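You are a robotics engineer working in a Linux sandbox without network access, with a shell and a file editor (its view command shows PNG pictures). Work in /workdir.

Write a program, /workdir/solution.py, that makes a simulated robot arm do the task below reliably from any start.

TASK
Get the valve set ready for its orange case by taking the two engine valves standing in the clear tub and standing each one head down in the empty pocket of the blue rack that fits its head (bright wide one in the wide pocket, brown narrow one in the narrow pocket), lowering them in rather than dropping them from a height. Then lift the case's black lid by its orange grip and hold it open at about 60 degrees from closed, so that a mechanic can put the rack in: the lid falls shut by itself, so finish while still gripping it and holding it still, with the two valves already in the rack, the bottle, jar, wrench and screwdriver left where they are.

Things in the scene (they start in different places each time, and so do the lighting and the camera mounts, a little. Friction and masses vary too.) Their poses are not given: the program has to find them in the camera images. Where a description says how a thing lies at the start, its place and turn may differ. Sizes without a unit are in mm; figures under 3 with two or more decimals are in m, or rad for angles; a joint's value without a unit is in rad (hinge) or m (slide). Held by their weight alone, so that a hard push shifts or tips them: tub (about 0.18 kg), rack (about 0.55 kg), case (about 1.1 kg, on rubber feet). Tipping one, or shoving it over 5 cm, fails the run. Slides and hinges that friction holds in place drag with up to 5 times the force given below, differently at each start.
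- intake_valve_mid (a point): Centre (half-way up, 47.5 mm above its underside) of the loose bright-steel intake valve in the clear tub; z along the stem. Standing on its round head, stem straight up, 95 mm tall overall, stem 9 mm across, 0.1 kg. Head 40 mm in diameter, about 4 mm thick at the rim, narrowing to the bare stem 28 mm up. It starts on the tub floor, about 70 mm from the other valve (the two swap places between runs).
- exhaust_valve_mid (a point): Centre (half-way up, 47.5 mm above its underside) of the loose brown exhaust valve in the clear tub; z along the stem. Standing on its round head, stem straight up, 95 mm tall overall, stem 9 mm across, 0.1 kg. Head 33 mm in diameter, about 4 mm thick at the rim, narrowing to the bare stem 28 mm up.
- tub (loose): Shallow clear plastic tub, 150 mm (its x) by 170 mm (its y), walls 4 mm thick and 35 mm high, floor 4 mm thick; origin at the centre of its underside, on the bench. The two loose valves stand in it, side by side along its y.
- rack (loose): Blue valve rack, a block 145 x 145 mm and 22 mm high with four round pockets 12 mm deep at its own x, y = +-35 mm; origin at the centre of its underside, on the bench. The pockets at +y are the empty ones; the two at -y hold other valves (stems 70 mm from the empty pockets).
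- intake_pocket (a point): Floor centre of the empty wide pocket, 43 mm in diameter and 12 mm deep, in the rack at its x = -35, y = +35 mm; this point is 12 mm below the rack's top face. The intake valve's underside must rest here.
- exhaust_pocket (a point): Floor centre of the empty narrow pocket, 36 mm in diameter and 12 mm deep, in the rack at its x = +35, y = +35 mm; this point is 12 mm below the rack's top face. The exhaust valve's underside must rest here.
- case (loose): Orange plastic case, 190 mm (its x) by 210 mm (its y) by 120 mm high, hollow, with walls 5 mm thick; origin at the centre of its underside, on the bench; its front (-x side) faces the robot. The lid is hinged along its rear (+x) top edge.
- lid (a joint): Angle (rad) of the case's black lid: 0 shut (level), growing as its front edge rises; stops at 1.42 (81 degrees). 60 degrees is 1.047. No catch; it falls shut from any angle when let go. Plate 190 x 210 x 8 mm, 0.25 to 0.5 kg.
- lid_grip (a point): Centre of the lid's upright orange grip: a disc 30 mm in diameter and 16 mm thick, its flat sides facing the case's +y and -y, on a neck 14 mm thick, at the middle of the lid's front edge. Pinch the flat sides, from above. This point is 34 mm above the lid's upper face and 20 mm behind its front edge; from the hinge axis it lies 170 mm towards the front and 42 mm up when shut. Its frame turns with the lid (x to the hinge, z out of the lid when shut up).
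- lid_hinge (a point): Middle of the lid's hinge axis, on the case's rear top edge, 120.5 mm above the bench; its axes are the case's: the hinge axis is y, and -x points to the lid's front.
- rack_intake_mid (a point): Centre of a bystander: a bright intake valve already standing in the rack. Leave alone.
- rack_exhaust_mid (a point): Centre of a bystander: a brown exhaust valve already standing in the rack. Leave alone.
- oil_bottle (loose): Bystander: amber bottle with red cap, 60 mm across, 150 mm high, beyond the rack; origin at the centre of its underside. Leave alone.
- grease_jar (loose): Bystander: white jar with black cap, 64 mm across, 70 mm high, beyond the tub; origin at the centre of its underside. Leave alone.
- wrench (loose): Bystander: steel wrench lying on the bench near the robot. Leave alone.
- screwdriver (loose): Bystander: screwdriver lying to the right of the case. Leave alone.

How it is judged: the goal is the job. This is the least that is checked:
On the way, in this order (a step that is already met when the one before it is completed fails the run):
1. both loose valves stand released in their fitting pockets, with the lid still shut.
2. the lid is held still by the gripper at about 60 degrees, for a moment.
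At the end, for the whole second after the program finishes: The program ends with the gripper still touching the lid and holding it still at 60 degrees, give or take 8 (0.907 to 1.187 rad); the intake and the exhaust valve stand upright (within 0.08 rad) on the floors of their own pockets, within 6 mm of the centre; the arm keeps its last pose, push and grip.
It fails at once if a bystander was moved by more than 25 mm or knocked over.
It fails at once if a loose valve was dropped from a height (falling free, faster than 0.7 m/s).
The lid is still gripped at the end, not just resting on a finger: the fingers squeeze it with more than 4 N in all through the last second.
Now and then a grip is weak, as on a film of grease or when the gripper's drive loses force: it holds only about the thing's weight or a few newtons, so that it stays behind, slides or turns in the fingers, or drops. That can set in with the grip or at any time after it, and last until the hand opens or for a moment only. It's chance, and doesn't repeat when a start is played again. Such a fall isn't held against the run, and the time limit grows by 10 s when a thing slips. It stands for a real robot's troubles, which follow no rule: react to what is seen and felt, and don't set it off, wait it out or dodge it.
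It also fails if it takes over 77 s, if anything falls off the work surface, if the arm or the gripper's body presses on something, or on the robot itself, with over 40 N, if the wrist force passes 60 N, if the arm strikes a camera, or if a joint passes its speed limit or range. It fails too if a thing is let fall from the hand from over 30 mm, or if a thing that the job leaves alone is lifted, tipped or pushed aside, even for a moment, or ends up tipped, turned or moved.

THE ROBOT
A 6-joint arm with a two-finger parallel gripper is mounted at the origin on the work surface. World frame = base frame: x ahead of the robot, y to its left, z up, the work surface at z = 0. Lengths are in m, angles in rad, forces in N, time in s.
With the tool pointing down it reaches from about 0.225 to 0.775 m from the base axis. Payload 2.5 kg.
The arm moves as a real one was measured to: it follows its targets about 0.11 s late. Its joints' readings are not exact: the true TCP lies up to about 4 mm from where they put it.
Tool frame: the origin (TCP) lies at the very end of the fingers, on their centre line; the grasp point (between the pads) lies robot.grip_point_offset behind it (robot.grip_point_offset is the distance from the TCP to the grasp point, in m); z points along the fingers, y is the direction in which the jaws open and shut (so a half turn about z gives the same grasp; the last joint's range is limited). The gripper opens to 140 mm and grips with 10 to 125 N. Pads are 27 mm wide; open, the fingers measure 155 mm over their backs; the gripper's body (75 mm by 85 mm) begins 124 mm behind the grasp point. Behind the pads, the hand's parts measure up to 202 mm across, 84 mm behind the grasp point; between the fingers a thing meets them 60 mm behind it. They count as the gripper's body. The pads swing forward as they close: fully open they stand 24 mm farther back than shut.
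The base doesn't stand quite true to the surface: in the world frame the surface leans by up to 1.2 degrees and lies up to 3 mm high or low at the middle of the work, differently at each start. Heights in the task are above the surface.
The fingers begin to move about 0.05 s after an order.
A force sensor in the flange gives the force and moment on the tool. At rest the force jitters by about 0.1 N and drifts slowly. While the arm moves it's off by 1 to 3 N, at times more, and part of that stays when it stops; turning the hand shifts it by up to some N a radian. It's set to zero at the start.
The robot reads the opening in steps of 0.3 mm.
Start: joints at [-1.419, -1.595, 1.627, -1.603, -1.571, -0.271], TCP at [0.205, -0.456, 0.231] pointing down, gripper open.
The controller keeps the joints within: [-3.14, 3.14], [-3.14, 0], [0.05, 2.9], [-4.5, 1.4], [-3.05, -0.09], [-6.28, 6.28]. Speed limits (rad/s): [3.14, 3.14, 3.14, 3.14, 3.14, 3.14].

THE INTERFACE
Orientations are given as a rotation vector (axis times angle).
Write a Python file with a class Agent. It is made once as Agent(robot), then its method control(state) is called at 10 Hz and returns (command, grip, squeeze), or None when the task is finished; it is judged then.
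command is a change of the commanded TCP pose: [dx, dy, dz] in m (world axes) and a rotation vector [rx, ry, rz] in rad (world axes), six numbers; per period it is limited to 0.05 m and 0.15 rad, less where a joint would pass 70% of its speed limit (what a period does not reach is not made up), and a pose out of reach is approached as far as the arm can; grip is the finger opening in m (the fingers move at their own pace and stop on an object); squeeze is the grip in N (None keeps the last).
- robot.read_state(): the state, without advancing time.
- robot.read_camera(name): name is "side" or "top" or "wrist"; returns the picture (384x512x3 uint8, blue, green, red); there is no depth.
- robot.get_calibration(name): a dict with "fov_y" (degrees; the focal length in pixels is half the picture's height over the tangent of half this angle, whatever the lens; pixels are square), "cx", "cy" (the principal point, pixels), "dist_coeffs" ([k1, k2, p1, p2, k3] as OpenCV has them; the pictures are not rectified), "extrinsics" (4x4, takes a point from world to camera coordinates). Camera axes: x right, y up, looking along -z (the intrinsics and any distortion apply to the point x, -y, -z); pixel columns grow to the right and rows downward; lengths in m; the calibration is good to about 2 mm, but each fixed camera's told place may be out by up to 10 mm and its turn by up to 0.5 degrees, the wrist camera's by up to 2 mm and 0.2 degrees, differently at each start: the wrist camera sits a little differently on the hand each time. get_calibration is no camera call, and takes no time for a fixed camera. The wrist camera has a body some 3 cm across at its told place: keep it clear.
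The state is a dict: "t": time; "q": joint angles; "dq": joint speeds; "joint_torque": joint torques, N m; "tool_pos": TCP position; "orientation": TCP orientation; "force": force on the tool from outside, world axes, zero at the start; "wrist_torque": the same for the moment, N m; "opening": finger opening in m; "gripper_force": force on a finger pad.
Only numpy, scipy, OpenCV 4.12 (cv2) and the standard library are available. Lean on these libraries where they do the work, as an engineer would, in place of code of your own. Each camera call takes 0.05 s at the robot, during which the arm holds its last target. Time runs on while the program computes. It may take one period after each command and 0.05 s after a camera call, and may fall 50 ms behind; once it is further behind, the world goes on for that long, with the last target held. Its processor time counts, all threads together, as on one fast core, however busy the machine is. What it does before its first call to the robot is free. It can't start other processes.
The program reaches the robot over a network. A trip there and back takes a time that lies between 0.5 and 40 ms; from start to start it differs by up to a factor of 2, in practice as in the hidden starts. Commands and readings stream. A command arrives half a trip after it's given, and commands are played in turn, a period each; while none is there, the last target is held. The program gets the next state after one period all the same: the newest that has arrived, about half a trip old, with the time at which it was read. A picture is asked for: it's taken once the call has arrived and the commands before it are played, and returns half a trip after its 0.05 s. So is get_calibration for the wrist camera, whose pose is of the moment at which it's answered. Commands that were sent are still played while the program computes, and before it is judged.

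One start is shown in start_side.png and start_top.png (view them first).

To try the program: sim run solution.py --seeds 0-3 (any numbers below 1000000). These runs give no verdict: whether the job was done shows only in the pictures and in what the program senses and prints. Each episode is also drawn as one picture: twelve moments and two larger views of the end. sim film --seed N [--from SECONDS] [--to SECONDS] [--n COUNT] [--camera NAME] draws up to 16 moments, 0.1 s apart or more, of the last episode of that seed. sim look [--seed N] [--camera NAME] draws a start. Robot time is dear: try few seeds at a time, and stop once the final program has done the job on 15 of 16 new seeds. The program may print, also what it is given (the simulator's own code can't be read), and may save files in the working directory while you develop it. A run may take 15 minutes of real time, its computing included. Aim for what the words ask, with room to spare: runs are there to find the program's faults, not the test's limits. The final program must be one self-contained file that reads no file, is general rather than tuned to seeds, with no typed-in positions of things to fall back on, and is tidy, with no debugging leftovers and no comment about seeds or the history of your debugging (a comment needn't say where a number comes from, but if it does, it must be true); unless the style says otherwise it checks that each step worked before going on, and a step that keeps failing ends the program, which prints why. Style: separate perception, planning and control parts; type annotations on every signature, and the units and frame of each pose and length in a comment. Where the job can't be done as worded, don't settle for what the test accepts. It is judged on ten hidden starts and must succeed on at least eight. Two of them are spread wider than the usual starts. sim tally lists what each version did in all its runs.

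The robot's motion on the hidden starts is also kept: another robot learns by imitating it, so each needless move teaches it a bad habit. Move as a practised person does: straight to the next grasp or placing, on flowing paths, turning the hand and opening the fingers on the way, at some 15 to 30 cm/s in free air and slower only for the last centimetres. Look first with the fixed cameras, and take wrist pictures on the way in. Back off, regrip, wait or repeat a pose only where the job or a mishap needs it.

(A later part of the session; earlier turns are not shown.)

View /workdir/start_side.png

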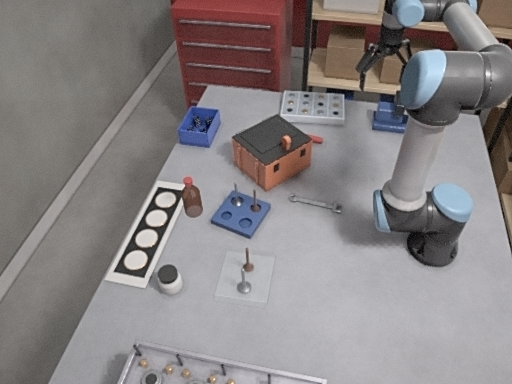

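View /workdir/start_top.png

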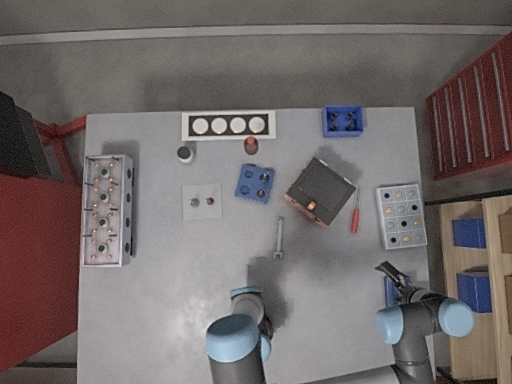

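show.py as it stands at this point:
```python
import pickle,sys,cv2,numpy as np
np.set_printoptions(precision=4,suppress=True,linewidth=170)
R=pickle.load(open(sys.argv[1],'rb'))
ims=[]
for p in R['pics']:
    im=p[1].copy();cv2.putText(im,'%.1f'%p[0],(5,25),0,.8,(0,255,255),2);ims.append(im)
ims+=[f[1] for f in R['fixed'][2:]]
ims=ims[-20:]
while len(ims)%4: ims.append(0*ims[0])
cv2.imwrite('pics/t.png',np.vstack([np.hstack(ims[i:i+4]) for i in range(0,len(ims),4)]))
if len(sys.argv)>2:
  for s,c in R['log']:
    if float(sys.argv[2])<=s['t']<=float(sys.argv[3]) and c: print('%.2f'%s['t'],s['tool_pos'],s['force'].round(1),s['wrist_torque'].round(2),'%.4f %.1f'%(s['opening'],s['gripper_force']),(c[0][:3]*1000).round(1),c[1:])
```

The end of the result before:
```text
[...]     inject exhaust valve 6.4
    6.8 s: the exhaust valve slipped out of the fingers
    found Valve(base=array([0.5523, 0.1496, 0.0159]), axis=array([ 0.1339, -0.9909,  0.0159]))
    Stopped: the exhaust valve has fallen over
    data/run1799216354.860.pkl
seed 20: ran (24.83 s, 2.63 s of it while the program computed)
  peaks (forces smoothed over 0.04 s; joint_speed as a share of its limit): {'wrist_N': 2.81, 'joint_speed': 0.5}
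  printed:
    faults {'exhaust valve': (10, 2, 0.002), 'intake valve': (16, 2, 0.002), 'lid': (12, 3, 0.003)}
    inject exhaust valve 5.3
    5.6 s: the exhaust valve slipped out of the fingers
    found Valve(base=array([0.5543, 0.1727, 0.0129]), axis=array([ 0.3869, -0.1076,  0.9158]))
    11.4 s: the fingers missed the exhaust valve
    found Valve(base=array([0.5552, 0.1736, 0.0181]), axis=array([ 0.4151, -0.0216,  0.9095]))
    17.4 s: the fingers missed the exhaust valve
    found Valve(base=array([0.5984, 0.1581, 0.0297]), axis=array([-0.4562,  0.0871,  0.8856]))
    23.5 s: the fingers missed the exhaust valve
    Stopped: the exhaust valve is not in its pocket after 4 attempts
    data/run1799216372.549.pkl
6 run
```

```bash
cd /workdir; sim film --seed 16 --from 6.6 --to 7.4 --n 8 --camera wrist; python3 show.py data/run1799216372.549.pkl; cp pics/t.png pics/t20.png; python3 show.py data/run1799216357.823.pkl
```

View /workdir/pics/t20.png

View /workdir/pics/t.png

```text
picture: /workdir/pics/part_1_16.png
```

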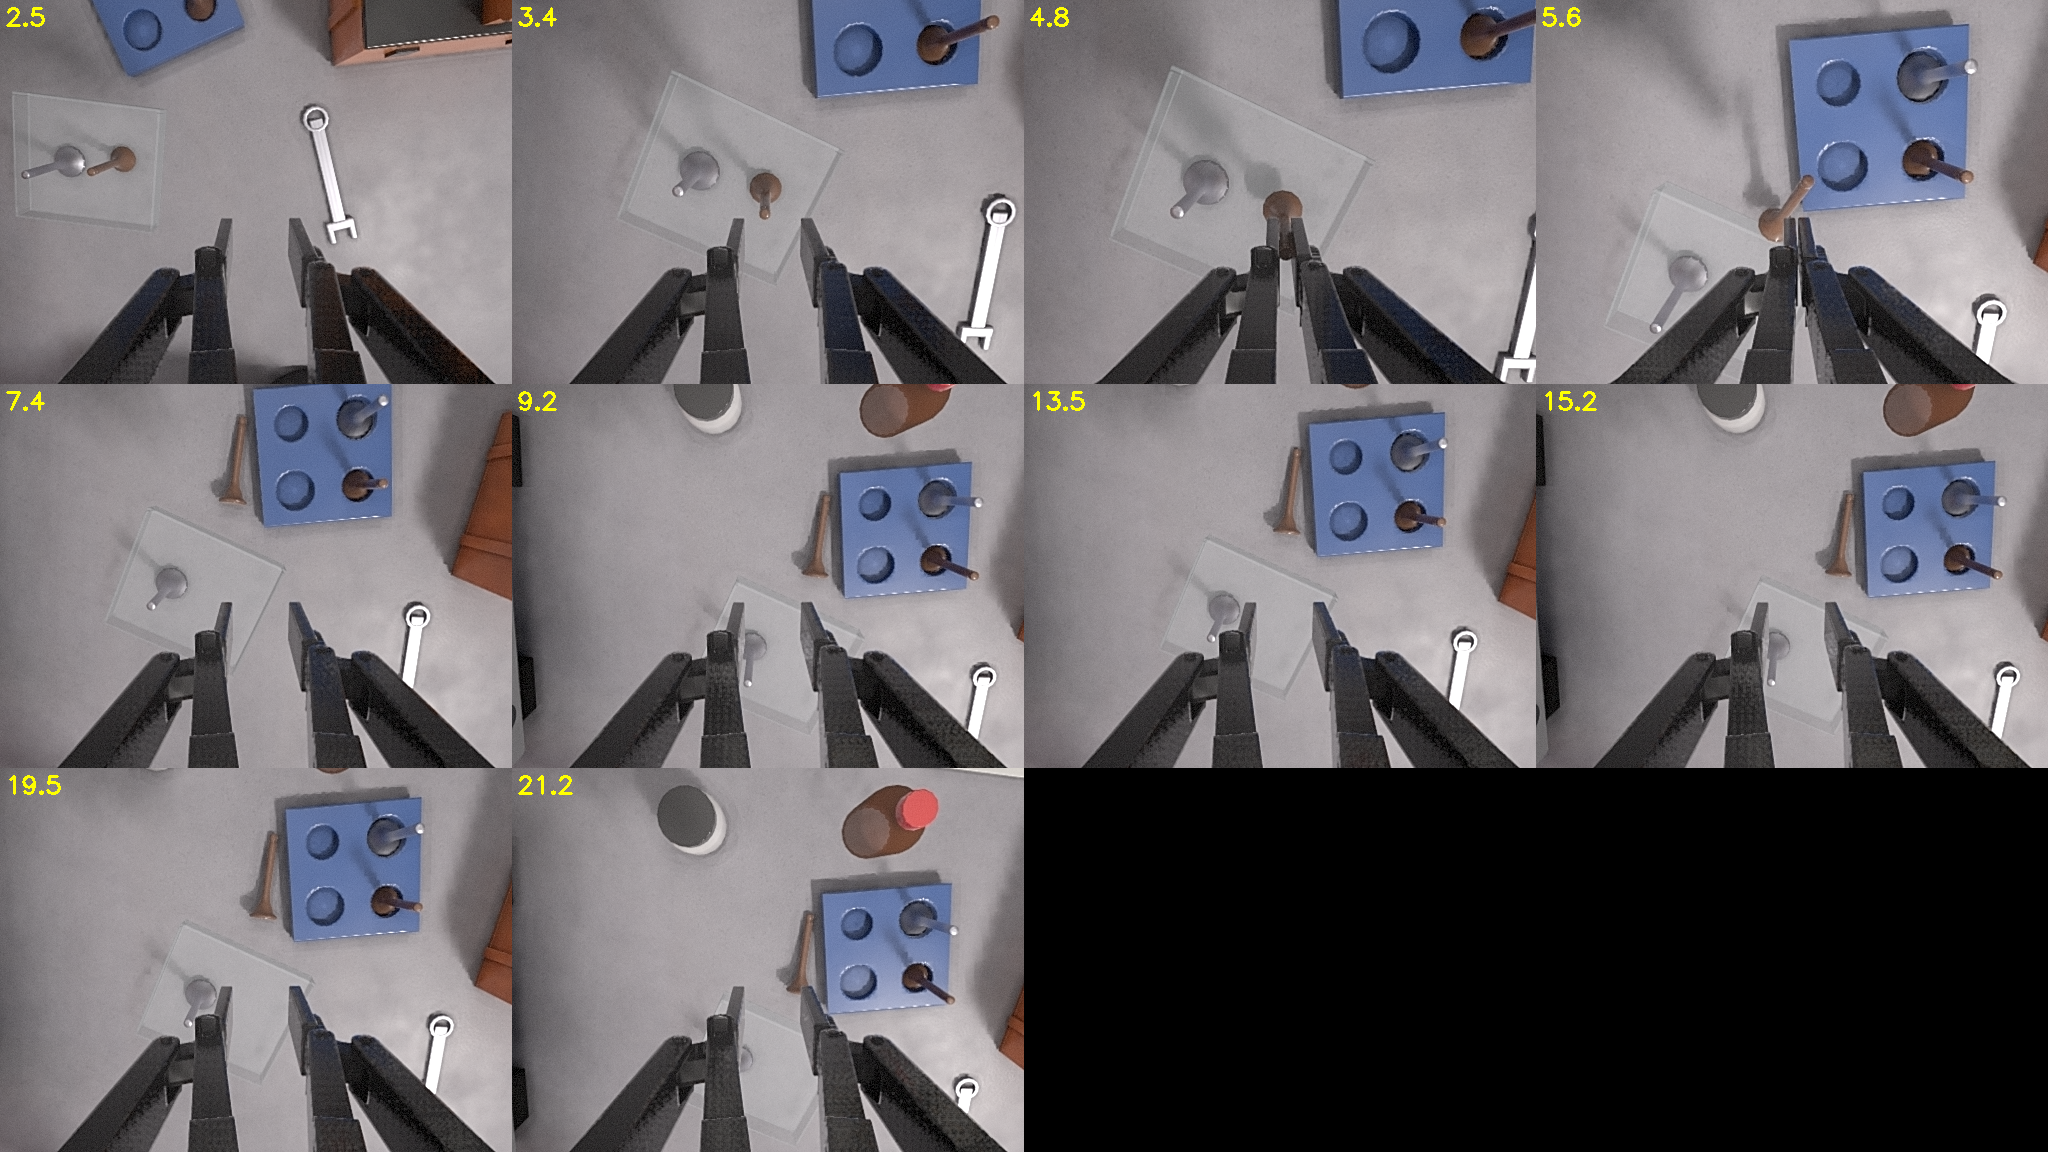

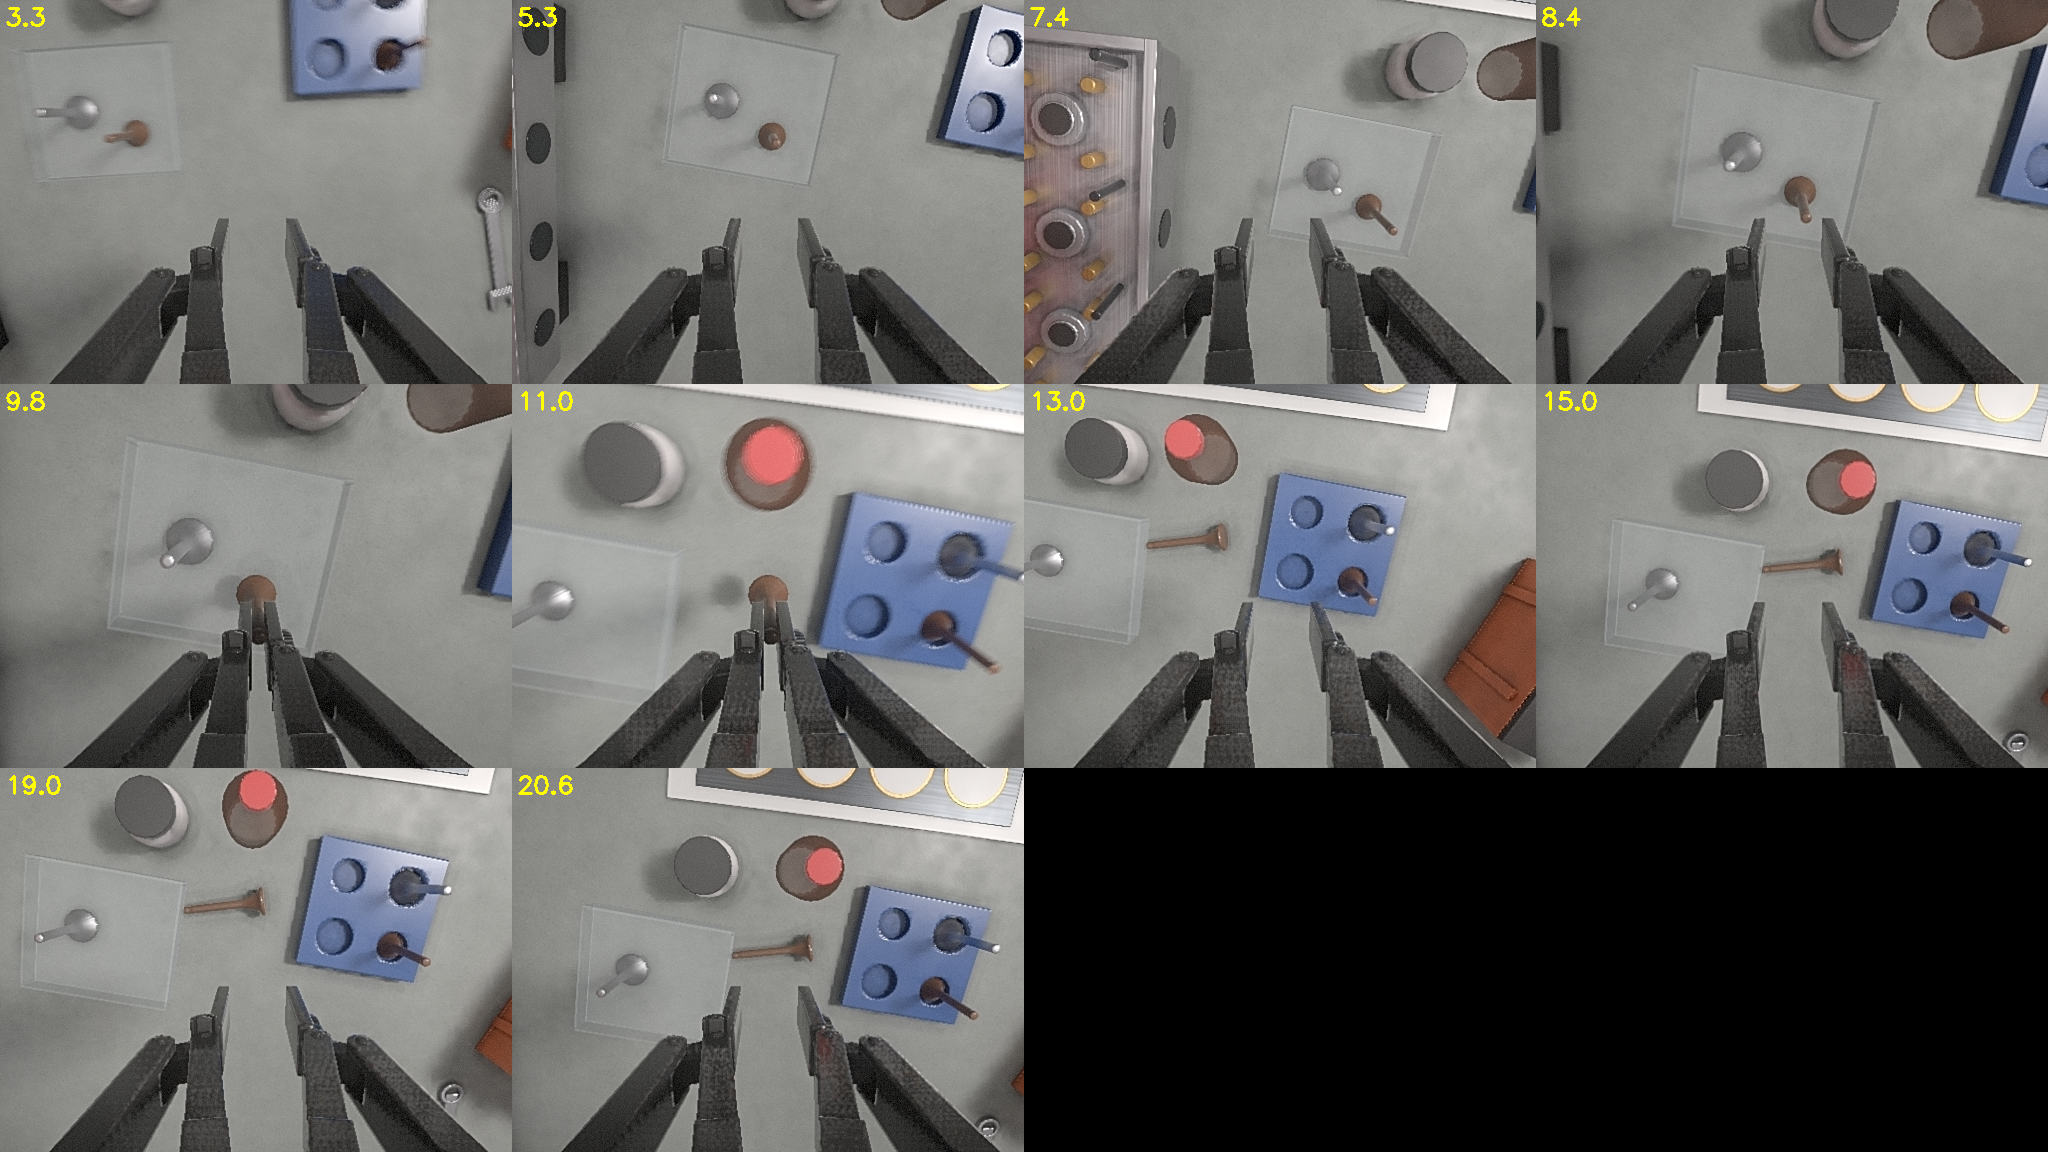

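View /workdir/pics/part_1_16.png

```bash
cd /workdir; python3 show.py data/run1799216380.078.pkl 5.8 7.3;python3 show.py data/run1799216380.078.pkl 31.8 35
```

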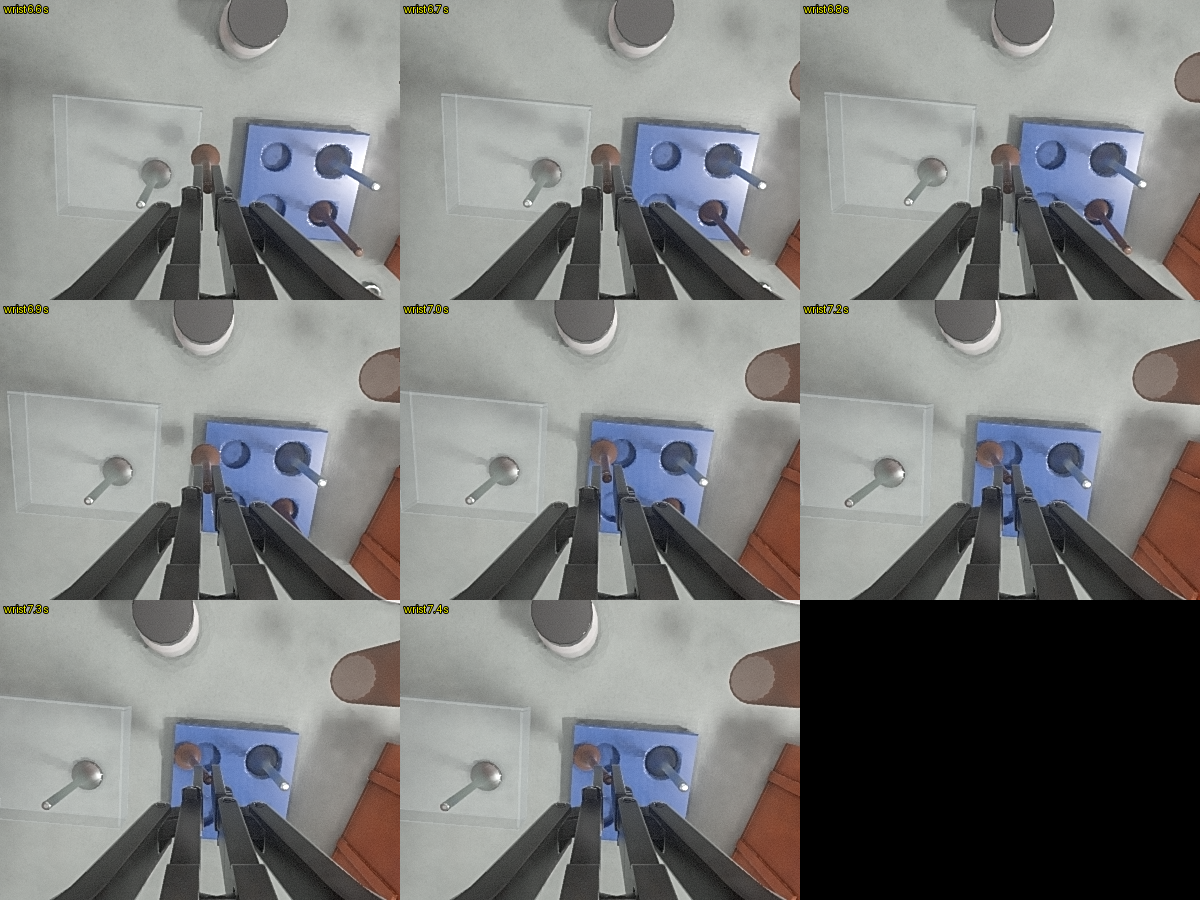

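```text
5.87 [0.4162 0.3265 0.1114] [-0.8 -1.1 -1.3] [0.06 0.05 0.07] 0.0078 18.9 [ 10.  -16.9   0. ] (0.0, 18.0)
5.97 [0.4256 0.3105 0.1115] [-0.4 -2.1 -0.5] [0.   0.03 0.06] 0.0078 18.9 [ 10.  -16.9   0. ] (0.0, 18.0)
6.07 [0.4355 0.2937 0.1115] [ 0.  -2.6 -1.1] [-0.02  0.01  0.05] 0.0078 18.9 [ 10.  -16.9   0. ] (0.0, 18.0)
6.17 [0.4454 0.2768 0.1115] [-0.4 -1.7 -2.2] [-0.04 -0.01  0.06] 0.0078 18.9 [ 10.  -16.9   0. ] (0.0, 18.0)
6.27 [0.4554 0.2599 0.1115] [ 0.1 -1.5 -1.2] [-0.02  0.02  0.03] 0.0078 18.9 [ 10.  -16.9   0. ] (0.0, 18.0)
6.37 [0.4653 0.243  0.1115] [-1.  -3.1 -1.7] [-0.01  0.02  0.08] 0.0078 18.9 [ 10.  -16.9   0. ] (0.0, 18.0)
6.47 [0.4753 0.226  0.1115] [-0.2 -1.9  0.2] [-0.04  0.01  0.07] 0.0105 0.0 [ 10.  -16.9   0. ] (0.0, 18.0)
6.57 [0.4853 0.2091 0.1115] [ 0.  -2.6  0.8] [-0.    0.03  0.06] 0.0108 0.0 [ 10.  -16.9   0. ] (0.0, 18.0)
6.67 [0.4953 0.1922 0.1115] [ 1.1 -3.4  1.1] [-0.02  0.01  0.07] 0.0051 0.0 [ 4.  -6.8  0. ] (0.036, 18.0)
6.84 [0.5067 0.1724 0.1115] [-0.1 -1.6 -0.4] [-0.    0.02  0.05] 0.0058 0.0 [ 1.  -1.7  0. ] (0.036, 18.0)
6.94 [0.5099 0.167  0.1115] [ 0.8 -3.4 -0.2] [-0.09 -0.04  0.07] 0.0305 0.0 [0.  0.  0.7] (0.036, 18.0)
7.04 [0.5114 0.1643 0.1116] [-0.  -2.9 -0.2] [-0.05 -0.01  0.05] 0.0359 0.0 [0.  0.  5.5] (0.036, 18.0)
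7.14 [0.5117 0.1637 0.1126] [ 0.2 -2.1 -0.4] [-0.01  0.02  0.05] 0.0359 0.0 [ 0.   0.  12.8] (0.036, 18.0)
7.24 [0.5116 0.1636 0.1175] [-0.6 -3.1 -0.7] [-0.02  0.01  0.08] 0.0359 0.0 [ 0.   0.  19.3] (0.036, 18.0)
31.85 [ 0.4803 -0.2132  0.1445] [-1.5 -2.4  3.5] [0.16 1.31 0.28] 0.0153 24.6 [0.3 0.  1.3] (0.0, 22.0)
31.95 [ 0.4803 -0.2131  0.1445] [ 0.4 -3.2 -0.7] [-0.23  1.3   0.04] 0.0153 24.1 [2.1 0.3 9. ] (0.0, 22.0)
32.05 [ 0.4804 -0.2129  0.1459] [ 1.4 -4.2 -4.6] [-0.58  1.33 -0.14] 0.0153 24.0 [ 4.2  0.6 13.6] (0.0, 22.0)
32.15 [ 0.482  -0.2127  0.1529] [ 0.3 -3.  -5.8] [-0.58  2.47  0.03] 0.0153 23.9 [ 5.3  0.8 13.1] (0.0, 22.0)
32.25 [ 0.4857 -0.2123  0.1649] [-1.6 -1.7 -5.6] [-0.19  2.55  0.23] 0.0153 24.0 [ 6.4  1.  12.6] (0.0, 22.0)
32.35 [ 0.4909 -0.2116  0.1781] [-2.3 -2.3 -3.2] [-0.24  2.41  0.18] 0.0153 24.0 [ 7.5  1.1 12. ] (0.0, 22.0)
32.45 [ 0.4974 -0.2107  0.1911] [ 0.1 -1.6 -0.9] [-0.14  0.7   0.04] 0.0186 0.0 [ 8.5  1.3 11.2] (0.0, 22.0)
32.55 [ 0.505  -0.2097  0.2037] [ 0.5 -1.5 -1.4] [-0.13  0.6   0.02] 0.0190 0.0 [ 9.4  1.4 10.4] (0.0, 22.0)
32.65 [ 0.5133 -0.2085  0.2151] [ 1.  -2.  -2.5] [-0.13  0.5   0.04] 0.0190 0.0 [10.2  1.5  9.6] (0.0, 22.0)
32.75 [ 0.5225 -0.2071  0.2257] [ 0.7 -1.7  0.1] [-0.08  0.43  0.05] 0.0132 0.0 [11.   1.6  8.6] (0.0, 22.0)
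32.85 [ 0.5326 -0.2056  0.2355] [ 0.9 -2.9  1.6] [-0.06  0.34  0.04] 0.0000 0.0 [4.7 0.7 3. ] (0.05, 22.0)
32.95 [ 0.5429 -0.2042  0.2438] [ 2.5 -2.   0.6] [-0.02  0.01  0.04] 0.0061 0.0 [1.2 0.2 0.8] (0.05, 22.0)
33.05 [ 0.5488 -0.2031  0.2478] [ 2.1 -3.1  0.4] [-0.02  0.03  0.06] 0.0308 0.0 [-0.3 -0.   0. ] (0.05, 22.0)
33.15 [ 0.5508 -0.2027  0.2492] [ 1.2 -1.9  0. ] [-0.02  0.08  0.04] 0.0498 0.0 [-2.2 -0.3  0. ] (0.05, 22.0)
33.25 [ 0.5508 -0.2027  0.2494] [ 1.2 -2.5 -0.1] [-0.02  0.08  0.05] 0.0498 0.0 [-5.5 -0.8  0. ] (0.05, 22.0)
33.35 [ 0.5488 -0.203   0.2495] [ 1.2 -3.3  0.5] [-0.02  0.06  0.06] 0.0498 0.0 [-9.1 -1.4 -1.3] (0.05, 22.0)
33.45 [ 0.5438 -0.2038  0.2494] [ 2.7 -3.1  0.4] [-0.04  0.07  0.06] 0.0498 0.0 [-11.9  -1.8  -8.7] (0.05, 22.0)
33.55 [ 0.5355 -0.2052  0.2477] [ 2.8 -1.9 -0. ] [-0.06  0.16  0.03] 0.0498 0.0 [-12.9  -1.9 -12.1] (0.05, 22.0)
33.65 [ 0.5242 -0.207   0.2406] [ 1.7 -1.4 -0.2] [-0.09  0.39  0.04] 0.0498 0.0 [-11.9  -1.8 -12.1] (0.05, 22.0)
33.75 [ 0.5116 -0.2088  0.2295] [ 1.2 -3.1  1. ] [-0.13  0.66  0.03] 0.0498 0.0 [-9.1 -1.4 -8.7] (0.05, 22.0)
33.85 [ 0.4996 -0.2104  0.2177] [ 1.7 -2.7 -0.5] [-0.17  0.91  0.02] 0.0498 0.0 [-5.5 -0.8 -1.3] (0.05, 22.0)
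34.02 [ 0.4881 -0.212   0.2071] [ 2.6 -2.  -0.3] [-0.17  0.83  0.01] 0.0498 0.0 [-2.3 -0.3 -1.5] (0.05, 22.0)
34.12 [ 0.4839 -0.2126  0.2055] [ 0.7 -2.5 -0.3] [-0.19  1.04  0.02] 0.0498 0.0 [-0.5 -0.  -9.3] (0.05, 22.0)
34.22 [ 0.4812 -0.2132  0.2033] [ 1.9 -2.5  0.6] [-0.18  1.    0.01] 0.0498 0.0 [ -0.2   0.  -12.5] (0.05, 22.0)
34.32 [ 0.4803 -0.2134  0.1956] [ 1.8 -2.6  0.9] [-0.18  0.98  0.01] 0.0498 0.0 [ -0.    0.  -12.5] (0.05, 22.0)
34.42 [ 0.48   -0.2133  0.1842] [ 1.9 -2.8  0.3] [-0.19  0.98  0.02] 0.0498 0.0 [  0.    0.  -12.5] (0.05, 22.0)
34.52 [ 0.4799 -0.2133  0.1718] [ 2.6 -2.8 -0.6] [-0.19  0.98  0.  ] 0.0498 0.0 [ 0.   0.  -9.3] (0.05, 22.0)
34.62 [ 0.4799 -0.2132  0.1596] [ 1.7 -3.  -0.8] [-0.19  1.02  0.04] 0.0498 0.0 [ 0.   0.  -1.5] (0.05, 22.0)
34.72 [ 0.4798 -0.213   0.1502] [ 0.6 -2.9 -1.5] [-0.21  1.07  0.04] 0.0498 0.0 [0. 0. 0.] (0.0, 22.0)
34.82 [ 0.4798 -0.213   0.147 ] [ 1.1 -3.2 -0.8] [-0.2   1.02  0.05] 0.0441 0.0 [0. 0. 0.] (0.0, 22.0)
34.92 [ 0.4798 -0.2131  0.1463] [ 0.9 -2.7 -0.2] [-0.19  0.99  0.04] 0.0193 0.0 [0. 0. 0.] (0.0, 22.0)
```

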